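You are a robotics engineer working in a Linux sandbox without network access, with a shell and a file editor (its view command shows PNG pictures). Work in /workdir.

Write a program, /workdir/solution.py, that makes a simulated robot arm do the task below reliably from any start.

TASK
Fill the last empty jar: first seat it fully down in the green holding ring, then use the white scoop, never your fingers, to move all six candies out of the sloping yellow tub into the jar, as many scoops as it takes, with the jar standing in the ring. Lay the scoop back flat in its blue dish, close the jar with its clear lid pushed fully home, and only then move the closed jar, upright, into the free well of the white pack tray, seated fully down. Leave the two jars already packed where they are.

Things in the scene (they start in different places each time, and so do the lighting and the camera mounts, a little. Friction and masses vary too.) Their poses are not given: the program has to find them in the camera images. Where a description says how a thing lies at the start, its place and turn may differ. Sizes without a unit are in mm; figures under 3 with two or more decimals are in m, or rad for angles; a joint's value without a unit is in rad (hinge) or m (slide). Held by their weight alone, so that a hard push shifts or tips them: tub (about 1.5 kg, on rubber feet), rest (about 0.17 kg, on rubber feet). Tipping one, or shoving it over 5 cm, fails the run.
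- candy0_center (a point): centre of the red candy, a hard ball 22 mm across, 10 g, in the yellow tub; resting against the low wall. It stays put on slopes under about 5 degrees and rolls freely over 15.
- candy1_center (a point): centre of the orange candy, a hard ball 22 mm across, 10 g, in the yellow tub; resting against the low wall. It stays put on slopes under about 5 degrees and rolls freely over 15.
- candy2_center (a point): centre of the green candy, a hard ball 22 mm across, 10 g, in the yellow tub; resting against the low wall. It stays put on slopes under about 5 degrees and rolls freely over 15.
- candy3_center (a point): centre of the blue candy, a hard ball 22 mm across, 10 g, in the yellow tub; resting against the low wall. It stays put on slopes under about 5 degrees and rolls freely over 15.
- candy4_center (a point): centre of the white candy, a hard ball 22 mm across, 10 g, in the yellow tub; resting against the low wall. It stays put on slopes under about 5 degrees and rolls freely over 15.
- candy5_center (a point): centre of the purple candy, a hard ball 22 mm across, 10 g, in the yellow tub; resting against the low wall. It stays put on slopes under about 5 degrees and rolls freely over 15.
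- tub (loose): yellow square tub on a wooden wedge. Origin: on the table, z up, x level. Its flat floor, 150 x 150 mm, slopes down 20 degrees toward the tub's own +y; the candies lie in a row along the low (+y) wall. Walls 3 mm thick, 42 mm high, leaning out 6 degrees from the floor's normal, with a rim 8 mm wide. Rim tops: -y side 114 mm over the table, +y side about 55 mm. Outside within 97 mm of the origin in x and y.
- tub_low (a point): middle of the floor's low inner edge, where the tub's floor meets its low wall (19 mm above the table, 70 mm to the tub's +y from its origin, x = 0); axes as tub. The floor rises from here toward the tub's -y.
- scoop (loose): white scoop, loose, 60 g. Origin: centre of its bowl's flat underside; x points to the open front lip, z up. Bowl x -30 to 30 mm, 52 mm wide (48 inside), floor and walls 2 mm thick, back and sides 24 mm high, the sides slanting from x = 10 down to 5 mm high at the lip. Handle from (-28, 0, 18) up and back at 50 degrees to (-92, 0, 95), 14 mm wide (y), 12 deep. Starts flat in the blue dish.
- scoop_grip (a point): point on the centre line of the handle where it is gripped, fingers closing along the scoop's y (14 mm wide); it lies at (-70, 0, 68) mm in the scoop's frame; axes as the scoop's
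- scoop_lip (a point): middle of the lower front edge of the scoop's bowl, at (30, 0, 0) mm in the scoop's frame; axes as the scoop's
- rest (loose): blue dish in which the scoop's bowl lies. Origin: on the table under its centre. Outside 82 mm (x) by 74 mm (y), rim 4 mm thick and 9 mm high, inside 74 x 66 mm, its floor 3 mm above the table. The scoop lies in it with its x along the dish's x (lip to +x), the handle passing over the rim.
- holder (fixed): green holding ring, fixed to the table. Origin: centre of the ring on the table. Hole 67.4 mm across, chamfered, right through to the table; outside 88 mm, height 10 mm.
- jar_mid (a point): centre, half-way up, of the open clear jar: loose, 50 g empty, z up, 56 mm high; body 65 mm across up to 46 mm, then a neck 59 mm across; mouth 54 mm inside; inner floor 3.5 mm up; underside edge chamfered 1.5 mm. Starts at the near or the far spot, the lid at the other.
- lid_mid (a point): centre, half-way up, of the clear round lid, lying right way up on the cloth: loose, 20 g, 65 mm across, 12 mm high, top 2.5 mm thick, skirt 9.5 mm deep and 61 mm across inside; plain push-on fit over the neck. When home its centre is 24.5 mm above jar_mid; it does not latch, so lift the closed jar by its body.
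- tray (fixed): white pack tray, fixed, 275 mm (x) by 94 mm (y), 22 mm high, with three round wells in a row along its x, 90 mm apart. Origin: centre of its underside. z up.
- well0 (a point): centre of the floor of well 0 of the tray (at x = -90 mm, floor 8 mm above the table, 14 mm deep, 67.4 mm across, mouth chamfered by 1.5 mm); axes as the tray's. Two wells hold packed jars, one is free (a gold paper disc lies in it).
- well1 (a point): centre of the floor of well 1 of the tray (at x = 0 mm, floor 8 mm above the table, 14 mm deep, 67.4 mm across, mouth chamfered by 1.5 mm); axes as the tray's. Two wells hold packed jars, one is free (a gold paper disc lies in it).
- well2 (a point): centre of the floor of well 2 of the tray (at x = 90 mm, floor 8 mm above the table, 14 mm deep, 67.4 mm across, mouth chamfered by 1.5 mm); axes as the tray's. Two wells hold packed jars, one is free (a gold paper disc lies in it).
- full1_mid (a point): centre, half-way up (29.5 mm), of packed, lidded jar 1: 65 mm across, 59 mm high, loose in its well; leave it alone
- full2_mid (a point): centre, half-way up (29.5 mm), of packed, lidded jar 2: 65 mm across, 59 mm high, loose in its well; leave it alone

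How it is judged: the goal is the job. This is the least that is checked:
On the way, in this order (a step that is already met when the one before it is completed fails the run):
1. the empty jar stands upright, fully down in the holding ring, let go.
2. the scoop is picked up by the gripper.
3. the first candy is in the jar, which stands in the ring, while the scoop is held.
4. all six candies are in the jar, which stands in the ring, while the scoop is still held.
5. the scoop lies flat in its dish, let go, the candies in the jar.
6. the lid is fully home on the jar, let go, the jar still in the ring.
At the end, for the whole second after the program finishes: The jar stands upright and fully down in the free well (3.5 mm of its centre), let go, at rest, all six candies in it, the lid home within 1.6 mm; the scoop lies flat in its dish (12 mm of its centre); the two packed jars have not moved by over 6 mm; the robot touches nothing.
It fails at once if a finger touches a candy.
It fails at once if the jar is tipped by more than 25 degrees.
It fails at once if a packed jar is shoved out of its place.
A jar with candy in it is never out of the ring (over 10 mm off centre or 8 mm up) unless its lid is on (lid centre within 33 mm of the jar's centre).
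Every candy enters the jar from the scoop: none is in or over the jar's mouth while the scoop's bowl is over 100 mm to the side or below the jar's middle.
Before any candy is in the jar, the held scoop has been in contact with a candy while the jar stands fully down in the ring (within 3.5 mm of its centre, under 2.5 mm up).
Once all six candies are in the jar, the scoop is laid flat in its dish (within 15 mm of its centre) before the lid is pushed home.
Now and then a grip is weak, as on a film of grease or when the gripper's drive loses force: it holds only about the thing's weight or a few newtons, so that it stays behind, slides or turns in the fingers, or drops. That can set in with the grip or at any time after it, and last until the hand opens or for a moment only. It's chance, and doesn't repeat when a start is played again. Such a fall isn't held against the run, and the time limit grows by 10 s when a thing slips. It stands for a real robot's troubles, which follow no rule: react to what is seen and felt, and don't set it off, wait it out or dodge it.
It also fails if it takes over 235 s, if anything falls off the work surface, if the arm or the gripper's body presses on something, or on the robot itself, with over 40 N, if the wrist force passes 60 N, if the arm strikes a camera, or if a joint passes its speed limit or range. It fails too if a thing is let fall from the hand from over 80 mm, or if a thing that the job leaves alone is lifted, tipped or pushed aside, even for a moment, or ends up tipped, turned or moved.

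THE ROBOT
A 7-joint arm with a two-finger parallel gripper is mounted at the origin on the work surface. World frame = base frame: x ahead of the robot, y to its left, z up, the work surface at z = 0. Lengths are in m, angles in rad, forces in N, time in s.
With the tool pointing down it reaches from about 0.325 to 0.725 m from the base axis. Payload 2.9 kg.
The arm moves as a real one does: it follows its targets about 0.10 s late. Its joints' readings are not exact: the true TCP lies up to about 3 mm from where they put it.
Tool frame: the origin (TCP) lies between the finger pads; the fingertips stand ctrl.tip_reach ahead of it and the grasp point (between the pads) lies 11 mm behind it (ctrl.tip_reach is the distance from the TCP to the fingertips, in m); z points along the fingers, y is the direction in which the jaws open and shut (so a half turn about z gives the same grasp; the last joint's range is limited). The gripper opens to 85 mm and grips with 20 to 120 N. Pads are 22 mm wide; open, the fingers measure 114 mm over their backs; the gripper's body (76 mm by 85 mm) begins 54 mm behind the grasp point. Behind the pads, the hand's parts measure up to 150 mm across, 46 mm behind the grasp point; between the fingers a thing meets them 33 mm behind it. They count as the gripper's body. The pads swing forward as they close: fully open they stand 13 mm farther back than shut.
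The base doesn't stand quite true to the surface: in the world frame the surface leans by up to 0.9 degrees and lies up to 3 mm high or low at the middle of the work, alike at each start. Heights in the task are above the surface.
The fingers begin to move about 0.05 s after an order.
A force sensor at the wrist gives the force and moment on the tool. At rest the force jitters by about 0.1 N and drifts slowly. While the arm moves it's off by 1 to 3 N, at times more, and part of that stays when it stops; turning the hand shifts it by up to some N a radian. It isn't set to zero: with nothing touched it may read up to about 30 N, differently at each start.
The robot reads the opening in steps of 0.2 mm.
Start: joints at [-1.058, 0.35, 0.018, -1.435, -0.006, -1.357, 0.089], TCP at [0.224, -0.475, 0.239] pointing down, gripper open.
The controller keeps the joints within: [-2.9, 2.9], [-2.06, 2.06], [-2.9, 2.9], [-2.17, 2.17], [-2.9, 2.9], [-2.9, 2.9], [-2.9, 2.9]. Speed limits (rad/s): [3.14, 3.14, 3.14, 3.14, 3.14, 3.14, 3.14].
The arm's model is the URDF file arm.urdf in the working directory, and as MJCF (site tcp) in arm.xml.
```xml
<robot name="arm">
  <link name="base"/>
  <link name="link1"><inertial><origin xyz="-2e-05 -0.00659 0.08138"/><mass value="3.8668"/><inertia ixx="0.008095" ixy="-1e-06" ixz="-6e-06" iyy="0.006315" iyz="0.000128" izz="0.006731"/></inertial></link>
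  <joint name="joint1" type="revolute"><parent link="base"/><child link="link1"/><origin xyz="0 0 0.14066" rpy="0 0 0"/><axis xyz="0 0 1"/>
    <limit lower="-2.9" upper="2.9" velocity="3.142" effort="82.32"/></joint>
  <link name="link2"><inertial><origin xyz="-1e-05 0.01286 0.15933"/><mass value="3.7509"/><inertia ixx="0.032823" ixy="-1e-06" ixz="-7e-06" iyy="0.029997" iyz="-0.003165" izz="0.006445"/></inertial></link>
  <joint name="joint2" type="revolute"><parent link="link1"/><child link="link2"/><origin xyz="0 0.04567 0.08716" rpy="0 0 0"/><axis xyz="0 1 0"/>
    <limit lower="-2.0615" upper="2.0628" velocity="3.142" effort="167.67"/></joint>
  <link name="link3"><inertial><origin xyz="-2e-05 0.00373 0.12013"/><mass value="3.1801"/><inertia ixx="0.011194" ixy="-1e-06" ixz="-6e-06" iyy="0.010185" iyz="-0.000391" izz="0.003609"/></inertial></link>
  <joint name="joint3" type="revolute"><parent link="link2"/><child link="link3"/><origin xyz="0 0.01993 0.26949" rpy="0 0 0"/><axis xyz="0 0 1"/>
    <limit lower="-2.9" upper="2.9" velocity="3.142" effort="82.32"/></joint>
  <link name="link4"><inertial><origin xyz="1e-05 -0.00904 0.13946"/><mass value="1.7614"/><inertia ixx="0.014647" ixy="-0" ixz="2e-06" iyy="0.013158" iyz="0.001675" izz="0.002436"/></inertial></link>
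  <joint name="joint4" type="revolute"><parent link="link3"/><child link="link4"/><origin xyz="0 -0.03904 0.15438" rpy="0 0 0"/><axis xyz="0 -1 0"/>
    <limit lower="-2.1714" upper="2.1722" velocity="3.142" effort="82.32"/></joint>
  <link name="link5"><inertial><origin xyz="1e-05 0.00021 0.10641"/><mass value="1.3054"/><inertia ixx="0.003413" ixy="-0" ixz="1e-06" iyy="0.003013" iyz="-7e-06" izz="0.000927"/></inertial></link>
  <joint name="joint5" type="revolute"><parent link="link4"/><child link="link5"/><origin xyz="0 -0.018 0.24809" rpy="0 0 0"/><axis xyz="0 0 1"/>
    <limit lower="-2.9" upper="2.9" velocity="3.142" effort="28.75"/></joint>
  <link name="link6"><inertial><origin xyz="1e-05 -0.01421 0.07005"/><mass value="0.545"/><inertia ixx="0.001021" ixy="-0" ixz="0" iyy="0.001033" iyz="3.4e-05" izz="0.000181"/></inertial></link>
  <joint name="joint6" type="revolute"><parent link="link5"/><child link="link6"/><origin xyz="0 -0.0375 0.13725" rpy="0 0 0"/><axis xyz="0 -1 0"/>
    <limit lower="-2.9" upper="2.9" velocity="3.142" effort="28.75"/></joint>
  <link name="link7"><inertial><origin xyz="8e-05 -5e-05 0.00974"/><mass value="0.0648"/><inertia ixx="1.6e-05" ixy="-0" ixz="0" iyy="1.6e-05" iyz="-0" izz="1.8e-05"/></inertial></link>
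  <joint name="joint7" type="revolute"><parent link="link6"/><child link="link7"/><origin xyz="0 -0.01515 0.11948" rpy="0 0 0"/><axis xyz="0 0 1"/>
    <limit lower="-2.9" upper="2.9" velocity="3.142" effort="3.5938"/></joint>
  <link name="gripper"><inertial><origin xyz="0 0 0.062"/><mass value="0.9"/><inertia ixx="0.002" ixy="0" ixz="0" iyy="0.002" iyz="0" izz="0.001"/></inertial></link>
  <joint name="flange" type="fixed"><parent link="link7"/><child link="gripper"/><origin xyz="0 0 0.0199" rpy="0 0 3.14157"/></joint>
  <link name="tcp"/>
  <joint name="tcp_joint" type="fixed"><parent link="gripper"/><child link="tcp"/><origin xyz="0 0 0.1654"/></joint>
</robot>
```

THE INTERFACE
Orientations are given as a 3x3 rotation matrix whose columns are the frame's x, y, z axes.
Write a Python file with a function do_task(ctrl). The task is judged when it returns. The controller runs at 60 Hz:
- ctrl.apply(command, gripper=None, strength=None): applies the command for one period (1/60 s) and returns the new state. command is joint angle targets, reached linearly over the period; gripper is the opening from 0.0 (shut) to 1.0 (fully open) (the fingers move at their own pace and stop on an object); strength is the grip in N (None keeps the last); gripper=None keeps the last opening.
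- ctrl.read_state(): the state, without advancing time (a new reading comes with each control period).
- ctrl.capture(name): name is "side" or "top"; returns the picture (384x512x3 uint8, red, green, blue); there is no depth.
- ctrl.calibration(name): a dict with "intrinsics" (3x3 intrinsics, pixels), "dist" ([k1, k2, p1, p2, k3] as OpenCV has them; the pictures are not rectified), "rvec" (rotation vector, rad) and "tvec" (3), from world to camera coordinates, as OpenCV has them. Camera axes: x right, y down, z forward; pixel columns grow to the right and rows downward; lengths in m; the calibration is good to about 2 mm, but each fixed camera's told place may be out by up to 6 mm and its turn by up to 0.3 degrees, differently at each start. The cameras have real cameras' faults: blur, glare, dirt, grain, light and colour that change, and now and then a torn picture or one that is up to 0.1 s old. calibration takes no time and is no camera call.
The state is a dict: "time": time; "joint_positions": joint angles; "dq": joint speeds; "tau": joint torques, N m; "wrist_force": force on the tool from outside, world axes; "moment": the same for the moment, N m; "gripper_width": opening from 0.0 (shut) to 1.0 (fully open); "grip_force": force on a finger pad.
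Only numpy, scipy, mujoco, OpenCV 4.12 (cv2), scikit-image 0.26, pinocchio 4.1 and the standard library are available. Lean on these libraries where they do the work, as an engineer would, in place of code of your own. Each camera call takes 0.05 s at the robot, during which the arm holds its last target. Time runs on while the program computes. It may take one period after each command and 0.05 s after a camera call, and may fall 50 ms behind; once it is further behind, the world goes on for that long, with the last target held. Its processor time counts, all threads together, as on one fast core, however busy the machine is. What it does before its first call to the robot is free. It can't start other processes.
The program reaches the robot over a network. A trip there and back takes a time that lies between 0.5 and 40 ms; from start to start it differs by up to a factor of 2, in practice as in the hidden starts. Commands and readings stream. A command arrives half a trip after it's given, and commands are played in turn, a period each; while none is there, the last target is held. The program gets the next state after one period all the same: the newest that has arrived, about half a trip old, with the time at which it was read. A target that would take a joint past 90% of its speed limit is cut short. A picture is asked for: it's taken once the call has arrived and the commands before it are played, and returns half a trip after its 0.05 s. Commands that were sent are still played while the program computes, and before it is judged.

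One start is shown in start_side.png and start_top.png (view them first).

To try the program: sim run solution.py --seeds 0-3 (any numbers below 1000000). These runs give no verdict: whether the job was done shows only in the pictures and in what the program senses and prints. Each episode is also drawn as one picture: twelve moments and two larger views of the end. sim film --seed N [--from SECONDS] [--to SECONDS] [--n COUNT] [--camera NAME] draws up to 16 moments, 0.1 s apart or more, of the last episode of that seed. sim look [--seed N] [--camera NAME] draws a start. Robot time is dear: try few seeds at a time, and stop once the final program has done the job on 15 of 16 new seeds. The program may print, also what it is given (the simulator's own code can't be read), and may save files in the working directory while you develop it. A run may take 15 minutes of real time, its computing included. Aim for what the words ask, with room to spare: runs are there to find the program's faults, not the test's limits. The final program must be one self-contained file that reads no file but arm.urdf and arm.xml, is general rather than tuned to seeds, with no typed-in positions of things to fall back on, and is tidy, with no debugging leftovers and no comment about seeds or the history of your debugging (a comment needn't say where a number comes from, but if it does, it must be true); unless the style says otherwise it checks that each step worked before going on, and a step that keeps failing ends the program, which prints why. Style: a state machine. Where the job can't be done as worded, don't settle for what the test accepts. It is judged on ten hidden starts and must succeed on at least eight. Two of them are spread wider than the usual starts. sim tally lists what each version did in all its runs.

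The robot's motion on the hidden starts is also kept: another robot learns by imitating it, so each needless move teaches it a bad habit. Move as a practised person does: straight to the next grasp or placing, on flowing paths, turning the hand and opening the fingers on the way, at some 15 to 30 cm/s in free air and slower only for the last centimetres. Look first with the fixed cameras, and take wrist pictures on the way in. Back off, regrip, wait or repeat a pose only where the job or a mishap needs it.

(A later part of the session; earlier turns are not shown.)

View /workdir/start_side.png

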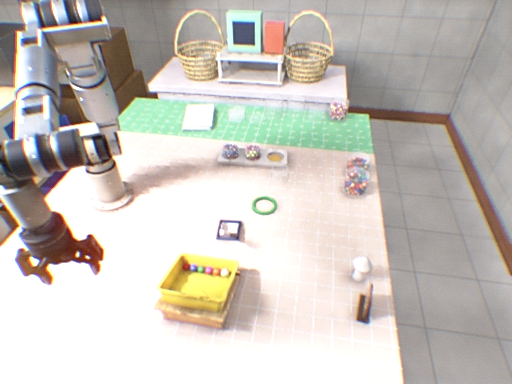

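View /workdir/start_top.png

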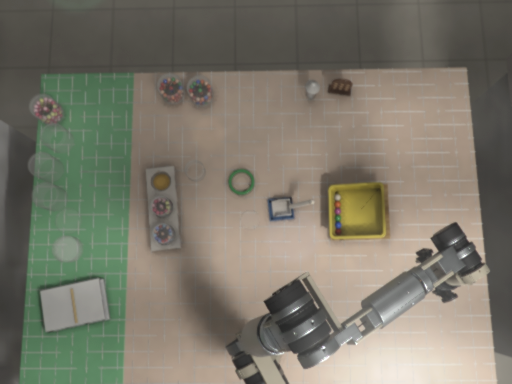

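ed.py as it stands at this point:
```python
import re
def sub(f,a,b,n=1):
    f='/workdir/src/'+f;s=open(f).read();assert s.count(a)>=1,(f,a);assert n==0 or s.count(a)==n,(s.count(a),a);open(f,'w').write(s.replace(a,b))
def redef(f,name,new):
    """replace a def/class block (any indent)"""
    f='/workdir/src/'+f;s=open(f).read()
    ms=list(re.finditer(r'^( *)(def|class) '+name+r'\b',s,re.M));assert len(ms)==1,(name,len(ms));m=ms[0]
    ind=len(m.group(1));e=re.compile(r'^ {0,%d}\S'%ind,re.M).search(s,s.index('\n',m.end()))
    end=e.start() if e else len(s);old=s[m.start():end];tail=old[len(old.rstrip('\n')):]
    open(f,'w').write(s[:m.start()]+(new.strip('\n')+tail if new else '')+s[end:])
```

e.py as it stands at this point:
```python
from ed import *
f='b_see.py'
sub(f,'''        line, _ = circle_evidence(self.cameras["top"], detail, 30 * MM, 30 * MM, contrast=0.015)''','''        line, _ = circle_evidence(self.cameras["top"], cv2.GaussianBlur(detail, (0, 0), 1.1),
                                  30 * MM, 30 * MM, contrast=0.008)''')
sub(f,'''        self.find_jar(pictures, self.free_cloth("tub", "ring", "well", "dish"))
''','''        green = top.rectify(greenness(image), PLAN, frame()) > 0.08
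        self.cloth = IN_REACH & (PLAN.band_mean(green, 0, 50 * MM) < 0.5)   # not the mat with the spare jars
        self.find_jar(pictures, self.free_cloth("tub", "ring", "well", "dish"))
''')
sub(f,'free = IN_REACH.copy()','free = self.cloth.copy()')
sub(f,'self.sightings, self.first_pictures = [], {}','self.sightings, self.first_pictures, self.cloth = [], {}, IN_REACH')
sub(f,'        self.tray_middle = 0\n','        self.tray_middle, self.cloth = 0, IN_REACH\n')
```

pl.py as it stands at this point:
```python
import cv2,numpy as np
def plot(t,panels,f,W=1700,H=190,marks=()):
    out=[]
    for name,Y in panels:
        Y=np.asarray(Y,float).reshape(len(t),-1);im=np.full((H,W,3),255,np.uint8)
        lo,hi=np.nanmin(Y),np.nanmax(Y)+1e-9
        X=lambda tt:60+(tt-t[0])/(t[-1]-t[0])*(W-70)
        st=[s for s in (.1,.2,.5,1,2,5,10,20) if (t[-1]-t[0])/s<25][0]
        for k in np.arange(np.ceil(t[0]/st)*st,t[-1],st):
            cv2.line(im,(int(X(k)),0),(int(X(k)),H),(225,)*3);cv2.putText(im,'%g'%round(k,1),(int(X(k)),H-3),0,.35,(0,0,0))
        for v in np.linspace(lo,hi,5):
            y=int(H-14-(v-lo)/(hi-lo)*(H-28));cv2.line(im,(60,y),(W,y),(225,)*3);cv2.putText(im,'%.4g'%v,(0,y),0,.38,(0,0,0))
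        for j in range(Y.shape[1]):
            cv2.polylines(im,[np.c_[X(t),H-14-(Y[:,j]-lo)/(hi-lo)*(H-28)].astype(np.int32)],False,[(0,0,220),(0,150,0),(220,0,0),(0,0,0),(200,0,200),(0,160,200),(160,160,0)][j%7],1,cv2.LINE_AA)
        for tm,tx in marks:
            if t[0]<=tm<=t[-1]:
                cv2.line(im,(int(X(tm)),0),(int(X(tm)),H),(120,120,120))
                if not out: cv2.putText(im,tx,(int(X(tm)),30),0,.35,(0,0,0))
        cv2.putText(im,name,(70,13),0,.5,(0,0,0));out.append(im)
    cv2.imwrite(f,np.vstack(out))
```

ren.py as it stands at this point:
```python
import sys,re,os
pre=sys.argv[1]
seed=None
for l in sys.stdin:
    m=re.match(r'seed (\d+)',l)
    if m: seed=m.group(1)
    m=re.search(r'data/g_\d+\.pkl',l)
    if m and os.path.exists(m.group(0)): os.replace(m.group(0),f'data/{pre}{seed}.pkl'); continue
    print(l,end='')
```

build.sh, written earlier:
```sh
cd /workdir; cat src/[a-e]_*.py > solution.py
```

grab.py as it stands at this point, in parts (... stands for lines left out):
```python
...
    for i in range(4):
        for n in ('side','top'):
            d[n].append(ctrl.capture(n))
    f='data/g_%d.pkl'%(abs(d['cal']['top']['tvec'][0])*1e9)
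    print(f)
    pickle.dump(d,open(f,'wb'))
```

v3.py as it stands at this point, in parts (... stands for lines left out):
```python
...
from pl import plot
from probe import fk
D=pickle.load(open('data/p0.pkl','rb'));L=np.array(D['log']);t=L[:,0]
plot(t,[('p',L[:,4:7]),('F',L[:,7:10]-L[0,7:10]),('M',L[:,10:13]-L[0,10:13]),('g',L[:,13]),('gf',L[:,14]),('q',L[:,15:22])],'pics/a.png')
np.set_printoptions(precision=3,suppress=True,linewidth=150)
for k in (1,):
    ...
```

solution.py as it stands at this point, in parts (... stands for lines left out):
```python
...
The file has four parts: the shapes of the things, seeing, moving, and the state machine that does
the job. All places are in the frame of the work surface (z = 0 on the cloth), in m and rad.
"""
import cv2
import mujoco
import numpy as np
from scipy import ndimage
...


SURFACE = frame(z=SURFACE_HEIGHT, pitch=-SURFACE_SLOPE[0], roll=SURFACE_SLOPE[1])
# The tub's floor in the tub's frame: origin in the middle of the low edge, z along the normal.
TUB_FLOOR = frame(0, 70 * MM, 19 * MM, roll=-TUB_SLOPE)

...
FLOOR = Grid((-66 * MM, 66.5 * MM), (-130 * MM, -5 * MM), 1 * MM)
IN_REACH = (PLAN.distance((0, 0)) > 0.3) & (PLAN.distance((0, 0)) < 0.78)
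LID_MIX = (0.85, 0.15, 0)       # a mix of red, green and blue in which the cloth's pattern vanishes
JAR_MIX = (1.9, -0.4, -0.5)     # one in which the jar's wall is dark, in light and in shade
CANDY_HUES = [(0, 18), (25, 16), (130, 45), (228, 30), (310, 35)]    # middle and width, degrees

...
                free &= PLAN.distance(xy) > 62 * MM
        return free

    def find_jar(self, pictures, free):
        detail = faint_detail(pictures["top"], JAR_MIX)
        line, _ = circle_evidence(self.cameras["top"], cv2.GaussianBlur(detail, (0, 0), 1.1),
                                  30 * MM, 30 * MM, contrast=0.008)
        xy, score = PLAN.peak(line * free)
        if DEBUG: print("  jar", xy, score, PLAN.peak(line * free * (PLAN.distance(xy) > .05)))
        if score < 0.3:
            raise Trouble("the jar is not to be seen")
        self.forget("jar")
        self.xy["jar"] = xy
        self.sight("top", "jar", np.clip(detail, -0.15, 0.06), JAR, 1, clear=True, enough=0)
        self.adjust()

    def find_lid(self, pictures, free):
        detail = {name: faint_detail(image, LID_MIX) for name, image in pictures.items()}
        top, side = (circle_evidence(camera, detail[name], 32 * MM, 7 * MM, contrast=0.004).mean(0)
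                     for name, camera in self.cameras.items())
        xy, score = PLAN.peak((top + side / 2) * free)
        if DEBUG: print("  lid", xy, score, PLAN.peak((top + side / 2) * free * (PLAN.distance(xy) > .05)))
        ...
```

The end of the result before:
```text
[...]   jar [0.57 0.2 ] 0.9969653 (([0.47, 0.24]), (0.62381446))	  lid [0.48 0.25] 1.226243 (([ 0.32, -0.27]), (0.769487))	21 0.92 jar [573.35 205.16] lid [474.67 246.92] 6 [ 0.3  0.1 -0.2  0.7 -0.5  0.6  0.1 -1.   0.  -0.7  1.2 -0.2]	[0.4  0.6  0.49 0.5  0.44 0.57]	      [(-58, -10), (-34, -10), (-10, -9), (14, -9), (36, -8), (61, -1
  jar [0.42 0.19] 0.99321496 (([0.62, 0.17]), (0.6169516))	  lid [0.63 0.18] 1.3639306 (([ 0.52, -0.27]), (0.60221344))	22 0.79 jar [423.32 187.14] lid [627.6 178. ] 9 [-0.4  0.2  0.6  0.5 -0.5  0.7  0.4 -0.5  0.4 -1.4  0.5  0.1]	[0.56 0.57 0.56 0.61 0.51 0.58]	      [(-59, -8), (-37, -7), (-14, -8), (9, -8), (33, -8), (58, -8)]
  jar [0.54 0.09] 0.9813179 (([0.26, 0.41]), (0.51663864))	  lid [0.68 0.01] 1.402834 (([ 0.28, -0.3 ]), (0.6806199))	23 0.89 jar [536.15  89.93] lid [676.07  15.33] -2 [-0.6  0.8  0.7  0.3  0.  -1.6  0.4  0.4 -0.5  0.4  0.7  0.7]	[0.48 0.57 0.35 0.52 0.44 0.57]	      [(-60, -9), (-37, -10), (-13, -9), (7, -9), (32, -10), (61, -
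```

```bash
cd /workdir; cat > e.py <<'E'
from ed import *
f='b_see.py'
redef(f,'find_jar','''
    def find_jar(self, pictures, free):
        found = []
        for mix in JAR_MIXES:
            detail = faint_detail(pictures["top"], mix)
            line, _ = circle_evidence(self.cameras["top"], cv2.GaussianBlur(detail, (0, 0), 1.1),
                                      30 * MM, 30 * MM, contrast=0.008)
            found.append((*PLAN.peak(line * free), detail))
        xy, score, detail = max(found, key=lambda f: f[1])
        if DEBUG: print("  jar", [f[:2] for f in found])
        if score < 0.6:
            raise Trouble("the jar is not to be seen")
        self.forget("jar")
        self.xy["jar"] = xy
        self.sight("top", "jar", np.clip(detail, -0.15, 0.06), JAR, 1, clear=True, enough=0)
        self.adjust()
''')
sub(f,"JAR_MIX = (1.9, -0.4, -0.5)     # one in which the jar's wall is dark, in light and in shade","JAR_MIXES = [(1.9, -0.4, -0.5), (2, -1, -1)]    # mixes that show the jar's wall dark: in light, in deep shade")
E
python3 e.py
cat > src/c_move.py <<'E'
# ---------------------------------------------------------------------------------------------
# Moving
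# ---------------------------------------------------------------------------------------------
PERIOD = 1 / 60
FAST, NEAR, FEEL = 0.28, 0.08, 0.015        # m/s: in free air, close to things, into contact
ACCELERATION = 1.0
TURN_COST = np.array([1, 1, 1, 0.17, 0.25, 0.25])     # path length per m and per rad of a pose
SENSOR_HEIGHT = 185 * MM                    # of the wrist sensor in the hand frame
KNOCK = 25.0                                # N


@dataclass
class Via:
    """A pose to pass. Speed and opening hold on the way to it; `blend` rounds the corner at it."""
    pose: np.ndarray
    speed: float = FAST
    blend: float = 0.1
    opening: float = None


def raised(pose, dz):
    return pose + np.array([0, 0, dz, 0, 0, 0])


def at_height(pose, z):
    return raised(pose, z - pose[2])


def timed_path(start, vias):
    """Poses, one per period, along the rounded path, each with the Via that it leads to."""
    corners = np.array([start] + [via.pose for via in vias]) * TURN_COST
    points, legs = [corners[:1]], [0]
    u = np.linspace(0, 1, 40)[:, None]
    for i in range(1, len(vias)):
        a, b = (d * min(0.5, vias[i - 1].blend / (np.linalg.norm(d) + 1e-9))
                for d in corners[[i - 1, i + 1]] - corners[i])
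        points.append(corners[i] + a * (1 - u) ** 2 + b * u ** 2)
        legs += list(np.where(np.linalg.norm(a) * (1 - u) ** 2 > np.linalg.norm(b) * u ** 2, i - 1, i).ravel())
    points, legs = np.vstack(points + [corners[-1:]]), np.array(legs + [len(vias) - 1])
    length = np.r_[0, np.cumsum(np.linalg.norm(np.diff(points, axis=0), axis=1) + 1e-9)]
    s, ds = np.linspace(0, length[-1], int(length[-1] / MM) + 5, retstep=True)
    legs = legs[np.minimum(np.searchsorted(length, s), len(legs) - 1)]
    points = np.stack([np.interp(s, length, column) for column in points.T], axis=1)
    bend = np.linalg.norm(np.gradient(np.gradient(points, ds, axis=0), ds, axis=0), axis=1)
    bend = ndimage.uniform_filter1d(bend, 5)
    squared = np.minimum(np.array([via.speed for via in vias])[legs] ** 2, ACCELERATION / (bend + 1e-6))
    squared[[0, -1]] = 0
    ramp = 2 * ACCELERATION * s
    squared = np.minimum(np.minimum.accumulate(squared - ramp) + ramp,
                         np.minimum.accumulate((squared + ramp)[::-1])[::-1] - ramp)
    speed = np.sqrt(np.maximum(squared, 0))
    times = np.r_[0, np.cumsum(2 * ds / (speed[1:] + speed[:-1]))]
    progress = np.interp(np.arange(-PERIOD, times[-1] + 3 * PERIOD, PERIOD), times, s)
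    progress = ndimage.uniform_filter1d(progress, 5, mode="nearest")
    poses = np.stack([np.interp(progress, s, column) for column in points.T], axis=1) / TURN_COST
    return zip(poses, (vias[leg] for leg in legs[np.round(progress / ds).astype(int)]))


def underside(xs, ys, z):
    """Points all over a level rectangle (mm)."""
    return box(*(np.linspace(*ends, int(np.ptp(ends) / 8) + 2) for ends in (xs, ys)), [z])


def hand_underside(opening):
    """Points under everything of the hand, in the hand frame."""
    half, tip = opening / 2 / MM, finger_setback(opening) / MM - 8
    tiers = [(11, half + 15, tip), (16, half + 32, tip + 41), (20, 75, tip + 55), (38, 43, 65)]
    return np.vstack([underside((-x, x), (-y, y), z) for x, y, z in tiers])


class Relief:
    """Height map of the things in the way."""

    def __init__(self, pieces):
        self.heights = np.full(PLAN.xy.shape[:2], -1, np.float32)
        for piece in sorted(pieces, key=lambda p: p[:, 2].max()):
            cells = np.round((piece[:, 1::-1] - PLAN.origin[::-1]) / PLAN.step).astype(np.int32)
            cv2.fillConvexPoly(self.heights, cv2.convexHull(cells), float(piece[:, 2].max()))

    def lowest(self, poses, body, margin):
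        """For each pose, the height below which the body's points come within `margin` beside a thing."""
        size = 2 * round(margin / PLAN.step) + 1
        heights = cv2.dilate(self.heights, cv2.getStructuringElement(cv2.MORPH_ELLIPSE, (size, size)))
        points = np.array([moved(frame(*at_height(pose, 0)), body) for pose in poses])
        cells = np.round((points[..., :2] - PLAN.origin) / PLAN.step).astype(int)
        cells = np.clip(cells, 0, np.array(heights.shape) - 1)
        return np.max(heights[cells[..., 0], cells[..., 1]] - points[..., 2], axis=1)

    def roomiest(self, poses, body):
        """The first of the poses that has ample room, or else the first with the most room there is."""
        for margin in (12.5 * MM, 10 * MM, 7.5 * MM, 5 * MM, 2.5 * MM):
            room = np.array(poses)[:, 2] - self.lowest(poses, body, margin)
            if room.max() > 3 * MM:
                return poses[np.argmax(room > 3 * MM)]
        return poses[np.argmax(room)]

    def arch(self, start, end, body, speed=FAST):
        """The lowest arch that takes the body from over one pose to over another."""
        share = np.linspace(0.001, 1, 30)
        needed = self.lowest([start + s * (end - start) for s in share], body, 12.5 * MM) + 6 * MM
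        first = max(start[2], needed[0]) + np.arange(0, 0.15, 2 * MM)
        last = np.maximum(np.max((needed - np.outer(first, 1 - share)) / share, axis=1), end[2])
        best = np.argmin(first + last + 0.5 * np.maximum(first, last))
        start, end = at_height(start, first[best]), at_height(end, last[best])
        crown = np.clip(0.12 * np.linalg.norm(end[:2] - start[:2]), 4 * MM, 20 * MM)
        return [Via(pose, speed) for pose in (start, raised(start, crown), raised(end, crown), end)]


class Arm:
    """Moves a steered frame, which is the hand's own or that of the thing in it, through poses
    (x, y, z, yaw, pitch, roll), watching the wrist force and the grip all the while."""

    def __init__(self, ctrl):
        self.model = mujoco.MjModel.from_xml_path("arm.xml")
        self.data = mujoco.MjData(self.model)
        self.ctrl, self.state = ctrl, ctrl.read_state()
        self.joints = np.array(self.state["joint_positions"], float)
        self.hand_in_steered = np.eye(4)
        self.pose = pose_of(self.hand_frame())
        self.wanted_opening, self.strength = FULL_OPENING, 40.0
        self.held_width = None
        self.readings = deque([self.reading()], maxlen=6)
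        self.zero = self.reading()

    @property
    def opening(self):
        return self.state["gripper_width"] * FULL_OPENING

    def reading(self):
        return np.r_[self.state["wrist_force"], self.state["moment"]]

    def wrench(self, samples=1):
        return np.mean(list(self.readings)[-samples:], axis=0) - self.zero

    def hand_frame(self, joints=None):
        self.data.qpos[:] = self.state["joint_positions"] if joints is None else joints
        mujoco.mj_kinematics(self.model, self.data)
        T = np.eye(4)
        T[:3, :3], T[:3, 3] = self.data.site_xmat[0].reshape(3, 3) * [1, -1, -1], self.data.site_xpos[0]
        return BASE @ T

    def position(self):
        """Where the steered frame is now, which lags behind self.pose."""
        return (self.hand_frame() @ np.linalg.inv(self.hand_in_steered))[:3, 3]

    def bulk(self):
        """Convex pieces that enclose the arm, to tell what it hides."""
        hand = self.hand_frame()
        ball = np.vstack([disc(1, 0)[::2], disc(0.7, -0.75, 0.75)[::4]])
        axes = moved(BASE, self.data.xpos[1:])
        links = [(0, 1, 85), (1, 2, 85), (2, 3, 95), (3, 4, 70), (4, 5, 80), (5, 6, 50), (6, 7, 45)]
        return ([np.vstack([axes[a] + ball * r, axes[b] + ball * r]) for a, b, r in links]
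                + sum(placed(hand, hand_shape(self.opening)), []))

    def steer(self, steered=None):
        """From now on move the given frame, as if fixed to the hand, or the hand itself."""
        hand = frame(*self.pose) @ self.hand_in_steered
        steered = hand if steered is None else steered
        self.pose, self.hand_in_steered = pose_of(steered), np.linalg.inv(steered) @ hand

    def underside(self, opening=None):
        return moved(self.hand_in_steered, hand_underside(opening or self.opening))

    def solve(self, hand, joints, rounds=2):
        """Joint angles for a hand frame. The spare freedom keeps the elbow up and off the limits."""
        J, limits = np.zeros((6, 7)), self.model.jnt_range[:, 1] - 0.03
        for _ in range(rounds):
            now = self.hand_frame(joints)
            mujoco.mj_comPos(self.model, self.data)
            mujoco.mj_jacSite(self.model, self.data, J[:3], J[3:], 0)
            turn = cv2.Rodrigues(hand[:3, :3] @ now[:3, :3].T)[0].ravel()
            error = (np.array([hand[:3, 3] - now[:3, 3], turn]) @ BASE[:3, :3]).ravel()
            error[3:], J[3:] = 0.1 * error[3:], 0.1 * J[3:]
            ease = np.clip((limits - np.abs(joints)) / 0.08, 0.02, 1) ** 2 * [1, 1, 0.3, 1, 1, 1, 1]
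            drift = np.array([0, 0, -0.02 * joints[2], 0, 0, 0, 0])
            step = drift + ease * (J.T @ np.linalg.solve(J * ease @ J.T + 2e-5 * np.eye(6), error - J @ drift))
            joints = np.clip(joints + step / max(1, np.abs(step).max() / 0.3), -limits, limits)
        return joints

    def step(self, pose, in_contact=False):
        """One control period. Out of contact the wrist sensor's zero follows its drift."""
        self.pose = pose
        change = self.solve(frame(*pose) @ self.hand_in_steered, self.joints) - self.joints
        self.joints = self.joints + change / max(1, np.abs(change).max() / (2.5 * PERIOD))
        self.state = self.ctrl.apply(self.joints, self.wanted_opening / FULL_OPENING, self.strength)
        self.readings.append(self.reading())
        if not in_contact:
            self.zero += np.clip(self.wrench(), -3, 3) * PERIOD / 0.35
        if self.held_width and self.opening < self.held_width - 3 * MM:
            self.held_width = None
            raise Trouble("it slipped out of the fingers")

    def wait(self, seconds, in_contact=False):
        for _ in range(round(seconds / PERIOD)):
            self.step(self.pose, in_contact)

    def halt(self):
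        """Drop the part of the commanded motion that the arm has not made yet."""
        self.pose = np.r_[self.position(), self.pose[3:]]

    def follow(self, vias, feel=None, limit=2.5, feel_below=FEEL):
        """Move through the vias. On the slow legs stop, and return True, once the force along
        `feel` passes `limit`."""
        for count, (pose, via) in enumerate(timed_path(self.pose, vias)):
            if via.opening is not None:
                self.wanted_opening = via.opening
            feeling = feel is not None and via.speed <= feel_below
            self.step(pose, feeling or count < 15)
            if feeling and self.wrench(2)[:3] @ feel > limit:
                self.halt()
                return True
            if count > 12 and np.linalg.norm(self.wrench(2)[:3]) > KNOCK:
                self.halt()
                self.wait(0.2, in_contact=True)
                raise Trouble("the hand ran into something")
        return False

    def grip(self, width, strength):
        """Close the fingers on a thing that should be this wide."""
        self.wanted_opening, self.strength = 0.0, strength
        widths = deque(maxlen=6)
        for count in range(90):
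            self.step(self.pose, in_contact=True)
            widths.append(self.opening)
            if count > 14 and np.ptp(widths) < 0.3 * MM:
                break
        if DEBUG: print("   gripped", round(self.opening / MM, 1), self.state["grip_force"], self.wrench(3).round(2))
        if abs(self.opening - width) > 3.5 * MM:
            raise Trouble(f"the fingers closed to {self.opening / MM:.0f} mm, not {width / MM:.0f} mm")
        self.held_width = self.opening

    def release(self, opening):
        """Open the fingers, and go on as soon as they are clear of the thing."""
        self.held_width, self.wanted_opening = None, opening
        clear = min(self.opening + 8 * MM, opening - 1 * MM)
        for _ in range(60):
            if self.opening > clear:
                break
            self.step(self.pose, in_contact=True)
        self.steer()

    def press(self, lowest, force):
        """Sink, giving way sideways, until something bears `force`. Returns the height reached."""
        borne = 0
        for _ in range(240):
            push = self.wrench(2)[:3]
            sideways = np.sign(push[:2]) * np.maximum(np.abs(push[:2]) - 1.0, 0) * 0.8 * MM
            sink = FEEL if push[2] < 1.5 else (force - push[2]) * 0.4 * MM
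            self.step(self.pose + np.r_[np.clip(sideways, -0.01, 0.01), -sink, 0, 0, 0] * PERIOD, True)
            borne = borne + 1 if push[2] > 0.7 * force else 0
            if borne >= 8 or self.pose[2] < lowest:
                break
        return self.position()[2]

    def contact_side(self):
        """Level offset from the steered frame to where the force on it acts."""
        force, moment = np.split(self.wrench(6), 2)
        moment = moment + np.cross(moved(self.hand_frame(), [0, 0, SENSOR_HEIGHT]) - self.position(), force)
        return np.array([-moment[1], moment[0]]) / max(force[2], 1.0)


E
cat > src/d_job.py <<'E'
# ---------------------------------------------------------------------------------------------
# The job
# ---------------------------------------------------------------------------------------------
UP = np.array([0.0, 0.0, 1.0])
LIP = frame(30 * MM)                            # in the scoop's frame
SCOOP_GRASP = frame(-72 * MM, 0, 64 * MM)       # the hand in the scoop's frame
SCOOP_OPENING = 40 * MM
SCOOP_UNDERSIDE = underside((-60, 0), (-26, 26), 0)     # seen from the lip
ROUND_UNDERSIDE = np.vstack([disc(r, 0) for r in (10, 22, 32.5)])
JAR_TIP_HEIGHT = 20 * MM                        # of the fingertips over the held jar's underside
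LID_TIP_HEIGHT = 2.5 * MM
DIG_PITCH, CARRY_PITCH, POUR_PITCH = 24 * DEG, -14 * DEG, 28 * DEG
OUTER_LANE = 46 * MM


def best_lane(candies):
    """Where across the tub the scoop takes the most candies and its side walls meet none head-on."""
    lanes = np.arange(-OUTER_LANE, OUTER_LANE + MM / 2, MM)
    off = np.sort(np.abs(lanes[:, None] - np.array(candies)[:, 0]), axis=1) / MM
    taken = np.interp(off[:, :2], [0, 7, 13, 20, 25], [1.1, 1.08, 1, 0.6, 0]).sum(1)
    struck = np.interp(off, [17, 25, 35], [0, 1, 0]).sum(1)
    return lanes[np.argmax(taken - struck + 2 * np.abs(lanes))]


class Job:
    def __init__(self, ctrl):
        self.arm = Arm(ctrl)
        self.scene = Scene(ctrl, self.arm)
        self.tip_reach = ctrl.tip_reach - finger_setback(2 * JAR_RADIUS)    # when holding jar or lid
        self.candies = {}
        self.tub_error = np.zeros(3)

    def relief(self, *without):
        scene = self.scene
        middle = 90 * scene.tray_middle
        slices = np.linspace(0, 1, 13)
        things = {
            "tub": [moved(TUB_FLOOR, box([-88, 88], [y, y + 11], [42])) for y in range(-163, 13, 11)]
            + [moved(TUB_FLOOR, box([-97, 97], [y, y + 20], [0])) for y in range(-175, 25, 20)],
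            "well": [box([middle - 138, middle + 138], [-47, 47], [22])]
            + [disc(32.5, 67, x=middle + x) for x in (-90, 0, 90) if middle + x],
            "ring": [disc(44, 10)], "dish": DISH[0], "jar": [disc(32.5, 58)], "lid": [disc(32.5, 12)]}
        pieces = [moved(scene.at(t), p) for t in things if t not in without for p in things[t]]
        if "scoop" not in without:
            handle = [handle_section(-28 - 64 * s, 18 + 77 * s) for s in slices]
            pieces += [moved(scene.at("dish") @ frame(z=DISH_FLOOR), p) for p in BOWL + handle]
        return Relief(pieces)

    def round_grasp(self, xy, z, relief, yaw=-90 * DEG):
        """A hand pose around a round thing, turned from `yaw` no more than the neighbours demand."""
        turns = sorted(np.arange(-90, 91, 6), key=abs)
        poses = [np.r_[xy, z, self.easy_yaw(xy, yaw + turn * DEG), 0, 0] for turn in turns]
        return relief.roomiest(poses, hand_underside(FULL_OPENING))

    def easy_yaw(self, xy, yaw):
        """Of the hand's two yaws for a grasp, the nearer one that the last joint can make."""
        bearing, now = np.arctan2(xy[1], xy[0]), pose_of(self.arm.hand_frame())[3]
        options = [y for y in yaw + np.pi * np.arange(-3, 4) if abs(y - bearing) < 2.7 and abs(y) < 3]
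        return min(options, key=lambda y: abs(y - now))

    def reach(self, grasp, opening, depth):
        """Take the empty hand to a grasp, coming down the last `depth` along its own axis."""
        arm = self.arm
        over = np.r_[moved(frame(*grasp), [0, 0, depth]), grasp[3:]]
        body = np.vstack([hand_underside(opening), hand_underside(arm.wanted_opening)])
        vias = self.relief().arch(arm.pose, over, body)
        if vias[0].pose[2] < arm.pose[2] + MM and vias[0].pose[2] > vias[2].pose[2]:
            vias = vias[2:]
        vias[-2].opening = opening
        arm.follow(vias + [Via((over + grasp) / 2, 0.15), Via(grasp, NEAR)])

    def sight_hand(self):
        r = self.scene.sight_hand(self.scene.pictures(names=["side"])["side"], sigma=0.25)
        self.scene.adjust()
        if DEBUG: print("   hand", r)

    def take_round(self, thing, height, tip_height, yaw=-90 * DEG, strength=40):
        arm, scene = self.arm, self.scene
        grasp = self.round_grasp(scene.xy[thing], height + tip_height + self.tip_reach, self.relief(thing), yaw)
        self.reach(grasp, FULL_OPENING, 30 * MM)
        arm.grip(2 * JAR_RADIUS, strength)
        self.sight_hand()
        along_pads = heading(grasp[3])
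        if DEBUG: print("   offset", (scene.xy[thing] - grasp[:2]) / MM, "yaw", grasp[3] / DEG)
        xy = grasp[:2] + along_pads * (along_pads @ (scene.xy[thing] - grasp[:2]))
        arm.steer(frame(*xy, height, grasp[3]))

    def fit(self, seat, depth, relief, toward_contact, force):
        """Carry the held thing over its seat and feel it down the last `depth` into it."""
        arm = self.arm
        mouth = raised(seat, depth)
        arm.follow(relief.arch(raised(arm.pose, 5 * MM), raised(mouth, 8 * MM),
                               np.vstack([arm.underside(), ROUND_UNDERSIDE])) + [Via(raised(mouth, 2 * MM), NEAR)])
        for _ in range(8):
            left = arm.press(seat[2] - 5 * MM, force) - seat[2]
            side = arm.contact_side()
            if DEBUG: print("   left", round(left / MM, 2), "xy", (arm.position()[:2] - seat[:2]) / MM, "side", side / MM, arm.wrench(6))
            if abs(left) < 2.5 * MM:
                return arm.position()[:2]
            if left < 0:
                raise Trouble("nothing was felt at the seat")
            nudge = 1.2 * MM * side / np.linalg.norm(side) * (1 if toward_contact else -1)
            arm.halt()
            lifted = raised(arm.pose, 1 * MM)
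            arm.follow([Via(lifted, NEAR), Via(lifted + np.r_[nudge, 0, 0, 0, 0], NEAR)])
        raise Trouble("it does not go down into its seat")

    def survey(self):
        self.scene.survey()
        self.candies = self.scene.candies_in_tub(self.scene.first_pictures)
        return self.take_jar

    def take_jar(self):
        at_ring = self.round_grasp(self.scene.xy["ring"], JAR_TIP_HEIGHT + self.tip_reach, self.relief("jar"))
        self.take_round("jar", 0, JAR_TIP_HEIGHT, at_ring[3])
        return self.seat_jar

    def seat_jar(self):
        arm, scene, relief = self.arm, self.scene, self.relief("jar")
        seat = self.round_grasp(scene.xy["ring"], JAR_TIP_HEIGHT + self.tip_reach, relief, arm.pose[3])
        scene.forget("jar")
        scene.xy["jar"] = self.fit(at_height(seat, 0), RING_HEIGHT, relief, False, 8)
        arm.release(FULL_OPENING)
        return self.take_scoop

    def take_scoop(self):
        arm, scene = self.arm, self.scene
        grasp = pose_of(scene.at("dish") @ frame(z=DISH_FLOOR) @ SCOOP_GRASP)
        grasp[3] = self.easy_yaw(grasp[:2], grasp[3])
        self.reach(grasp, SCOOP_OPENING, 40 * MM)
        scoop = scene.at("dish") @ frame(z=DISH_FLOOR)
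        arm.grip(14 * MM, 100)
        self.sight_hand()
        slid = (np.linalg.inv(scoop) @ scene.at("dish"))[0, 3]
        arm.steer(scoop @ frame(slid) @ LIP)
        return self.dig

    def lip_in_tub(self, lane, y, z, pitch):
        """Pose of the lip at a point given in the frame of the tub's floor."""
        point = moved(self.scene.at("tub") @ TUB_FLOOR, self.tub_error + [lane, y, z])
        return np.r_[point, self.scene.yaw["tub"] + np.pi / 2, pitch, 0]

    def scoop_arch(self, start, end):
        return self.relief("scoop").arch(start, end, np.vstack([self.arm.underside(), SCOOP_UNDERSIDE]))

    def dig(self):
        arm = self.arm
        candies = np.array(list(self.candies.values()))
        lane = best_lane(candies)
        behind = min(candies[np.abs(candies[:, 0] - lane) < 40 * MM, 1].min(), -11 * MM) - 20 * MM
        floor = (self.scene.at("tub") @ TUB_FLOOR)[:3, :3]
        lip = partial(self.lip_in_tub, lane)
        entry = lip(behind, 4 * MM, DIG_PITCH)
        vias = self.scoop_arch(raised(arm.pose, 3 * MM), raised(entry, 25 * MM))
        vias += [Via(raised(entry, 12 * MM)), Via(entry, NEAR), Via(lip(behind, -6 * MM, DIG_PITCH), FEEL)]
        if not arm.follow(vias, feel=floor[:, 2], limit=1.5):
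            raise Trouble("the scoop does not find the tub's floor")
        self.tub_error[2] += floor[:, 2] @ (arm.pose - lip(0, 0, 0))[:3]
        gap = 0.6 * MM
        arm.follow([Via(lip(behind + 2 * MM, gap, DIG_PITCH), NEAR)])
        if not arm.follow([Via(lip(-6 * MM, gap, DIG_PITCH), 0.04), Via(lip(8 * MM, gap, DIG_PITCH), FEEL)],
                          feel=-floor[:, 1], limit=3, feel_below=0.04):
            raise Trouble("the scoop does not find the tub's wall")
        short = floor[:, 1] @ (lip(0, 0, 0) - arm.pose)[:3]
        if DEBUG: print("   lane", lane / MM, "short", short / MM, "err", self.tub_error / MM, arm.wrench(2))
        if short > 7 * MM:
            raise Trouble("a candy blocks the scoop")
        wall = -short - 1.2 * MM
        self.rise = [Via(lip(wall + h * MM * np.tan(6 * DEG), h * MM, pitch * DEG), 0.2)
                     for h, pitch in ((2, 23), (24, -1), (36, -9), (48, -12))]
        return self.pour

    def pour(self):
        arm, scene = self.arm, self.scene
        yaw = arm.pose[3]
        spout = np.r_[scene.xy["jar"] - 14 * MM * heading(yaw), JAR_HEIGHT + 4 * MM, yaw, POUR_PITCH, 0]
        over = np.r_[spout[:2], JAR_HEIGHT + 20 * MM, yaw, CARRY_PITCH, 0]
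        arm.follow(self.rise + self.scoop_arch(self.rise[-1].pose, over) + [Via(spout, 0.2)])
        arm.wait(0.4)
        self.candies = scene.candies_in_tub(scene.pictures())
        if DEBUG: print("   candies", {k: (v / MM).round() for k, v in self.candies.items()})
        return self.dig if self.candies else self.lay_scoop

    def lay_scoop(self):
        arm = self.arm
        rest = pose_of(self.scene.at("dish") @ frame(z=DISH_FLOOR) @ LIP)
        vias = self.scoop_arch(raised(arm.pose, 3 * MM), raised(rest, 20 * MM))
        if not arm.follow(vias + [Via(raised(rest, 4 * MM), NEAR), Via(raised(rest, -6 * MM), FEEL)], feel=UP, limit=1.5):
            raise Trouble("the scoop does not find the dish")
        if DEBUG: print("   laid", (arm.pose - rest)[:3] / MM)
        arm.release(SCOOP_OPENING)
        return self.take_lid

    def take_lid(self):
        at_jar = self.round_grasp(self.scene.xy["jar"], LID_HOME + LID_TIP_HEIGHT + self.tip_reach, self.relief("jar"))
        self.take_round("lid", 0, LID_TIP_HEIGHT, at_jar[3])
        return self.close_jar

    def close_jar(self):
        arm, scene = self.arm, self.scene
        seat = self.round_grasp(scene.xy["jar"], LID_HOME + LID_TIP_HEIGHT + self.tip_reach,
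                                self.relief("jar", "lid"), arm.pose[3])
        scene.forget("lid")
        scene.xy["lid"] = self.fit(at_height(seat, LID_HOME), 9.5 * MM, self.relief("lid"), True, 5)
        arm.release(FULL_OPENING)
        return self.take_full_jar

    def take_full_jar(self):
        arm, scene = self.arm, self.scene
        grasp = self.round_grasp(scene.xy["lid"], JAR_TIP_HEIGHT + self.tip_reach, self.relief("jar", "lid"), arm.pose[3])
        arm.follow([Via(grasp, NEAR)])
        arm.grip(2 * JAR_RADIUS, 60)
        arm.steer(frame(*at_height(grasp, 0)))
        return self.pack_jar

    def pack_jar(self):
        arm, scene, relief = self.arm, self.scene, self.relief("jar", "lid")
        seat = self.round_grasp(scene.xy["well"], WELL_FLOOR + JAR_TIP_HEIGHT + self.tip_reach, relief, scene.yaw["well"])
        self.fit(at_height(seat, WELL_FLOOR), 14 * MM, relief, False, 8)
        arm.release(FULL_OPENING)
        arm.follow([Via(raised(arm.pose, 80 * MM))])
        return None

    def run(self):
        state = self.survey
        while state and self.arm.state["time"] < 90:
            print(f"{self.arm.state['time']:6.1f} s  {state.__name__}")
            state = state()


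def do_task(ctrl):
    Job(ctrl).run()
E
cat > e.py <<'E'
from ed import *
sub('a_base.py','import cv2\n','from collections import deque\nfrom dataclasses import dataclass\nfrom functools import partial\n\nimport cv2\n')
sub('a_base.py',"# The tub's floor in","BASE = np.linalg.inv(SURFACE)\n# The tub's floor in")
E
python3 e.py
cat > src/z_dev.py <<'E'


DEBUG = True
_do = do_task
def do_task(ctrl):
    import pickle, traceback
    np.set_printoptions(precision=2, suppress=True, linewidth=200)
    D = {'cal': {n: ctrl.calibration(n) for n in ('side', 'top')}, 'log': [], 'shots': []}
    class P:
        tip_reach = ctrl.tip_reach
        calibration = staticmethod(ctrl.calibration); read_state = staticmethod(ctrl.read_state)
        def apply(s, q, g=None, st=None):
            r = ctrl.apply(q, g, st); D['log'].append((r, job.arm.pose, job.arm.zero.copy(), q)); return r
        def capture(s, n):
            im = ctrl.capture(n); D['shots'].append((n, ctrl.read_state(), im)); return im
    job = Job(P())
    try:
        job.run()
    except Exception:
        print(traceback.format_exc()[-600:])
    finally:
        sc = job.scene
        D['scene'] = dict(xy=sc.xy, yaw=sc.yaw, tweak={n: c.tweak for n, c in sc.cameras.items()}, middle=sc.tray_middle, sightings=sc.sightings)
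        try:
            job.arm.held_width = None; job.arm.wait(.3); sc.pictures()
        except Exception: pass
        f = 'data/g_%d.pkl' % (abs(D['cal']['top']['tvec'][0]) * 1e9); print(f); pickle.dump(D, open(f, 'wb'))
E
echo 'cat solution.py src/z_dev.py > dev.py' >> build.sh; sh build.sh
cat > lg.py <<'E'
import pickle,sys,numpy as np
from pl import plot
D=pickle.load(open(f'data/r{sys.argv[1]}.pkl','rb'));L=D['log']
t=np.array([l[0]['time'] for l in L]);a,b=(map(float,sys.argv[2:4]) if len(sys.argv)>2 else (0,999));L=[l for l,x in zip(L,t) if a<=x<=b];t=np.array([l[0]['time'] for l in L])
g=lambda k:np.array([l[0][k] for l in L]);P=np.array([l[1] for l in L]);Z=np.array([l[2] for l in L])
plot(t,[('xy',P[:,:2]-P[0,:2]),('z',P[:,2]),('pitch',P[:,4]*57.3),('F',g('wrist_force')-Z[:,:3]),('M',g('moment')-Z[:,3:]),('w',g('gripper_width')*85),('gf',g('grip_force')),('dq',g('dq'))],'pics/a.png',H=170)
E
time sim run dev.py --seeds 0 | python3 ren.py r; python3 lg.py 0
```

```text
seed 0: ran (50.61 s, 0.83 s of it while the program computed)
  peaks (forces smoothed over 0.04 s; joint_speed as a share of its limit): {'wrist_N': 13.68, 'joint_speed': 0.42}
  printed:
       0.0 s  survey
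      jar [(array([0.56, 0.14]), np.float32(0.79584235)), (array([ 0.57, -0.27]), np.float32(0.59087384))]
      lid [0.66 0.15] 1.2993269 (array([0.24, 0.56]), np.float32(0.584133))
    [0.53 0.55 0.56 0.59 0.47 0.58]
       0.0 s  take_jar
       gripped 63.1 44.89117423072457 [ 0.15 -0.16  5.99 -0.04  0.03 -0.01]
       hand (array([-0.53, -0.38]), np.float64(0.9329352694871277))
       offset [ 1.84 -1.26] yaw -90.0
       5.0 s  seat_jar
       left 0.73 xy [ 0.19 -0.75] side [ 20.79 -18.78] [-0.97  1.03  7.53  0.06  0.04 -0.  ]
       7.5 s  take_scoop
       gripped 12.2 97.97268748283386 [ 0.32  0.24  2.54  0.08  0.01 -0.  ]
       hand (array([-0.02,  0.12]), np.float64(0.9079573688616098))
      10.1 s  dig
       lane 46.00000000000008 short 1.4201378134530473 err [ 0.    0.   -0.29] [ 0.22  0.8  11.36  0.09  0.   -0.02]
      13.8 s  pour
    [0.5  0.56 0.   0.57 0.05 0.59]
       candies {5: array([  5., -10.]), 3: array([-16.,  -9.]), 1: array([-60.,  -9.]), 0: array([-38.,  -9.])}
      18.1 s  dig
       lane -2.999999999999961 short 0.9211064462850272 err [ 0.    0.   -0.25] [ 0.26  0.65 11.29 -0.06 -0.03  0.02]
      22.2 s  pour
    [0.47 0.52 0.   0.   0.   0.04]
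       candies {1: array([-63.,  -9.]), 0: array([-45.,  -9.])}
      26.5 s  dig
       lane -46.0 short 0.6744922725927907 err [ 0.    0.   -0.24] [ 0.33  0.32  9.96 -0.1  -0.07  0.05]
      30.7 s  pour
    [0.   0.   0.   0.   0.   0.03]
       candies {}
      35.0 s  lay_scoop
       laid [-0.13 -3.28  1.02]
      37.2 s  take_lid
       gripped 61.7 44.16589943692088 [ 0.09 -0.26  6.49 -0.05 -0.03 -0.  ]
       hand (array([0.08, 0.1 ]), np.float64(0.9265057679033487))
       offset [-0.13  0.16] yaw -90.0
      40.2 s  close_jar
       left 0.93 xy [ 0.8  -2.32] side [-11.49 -12.05] [-1.1  -0.31  6.88 -0.14  0.28 -0.  ]
      42.9 s  take_full_jar
       gripped 62.8 66.83687156648375 [ 0.17  0.24  7.77  0.    0.05 -0.  ]
      43.7 s  pack_jar
       left 0.42 xy [-0.01 -0.02] side [ 7.05 10.9 ] [-0.97 -0.44 10.11  0.02  0.13 -0.01]
seed 0 drawn, picture: /workdir/pics/film_26_0.png
1 run

real	2m10.156s
user	0m0.065s
sys	0m0.016s
```

View /workdir/pics/film_26_0.png

View /workdir/pics/a.png

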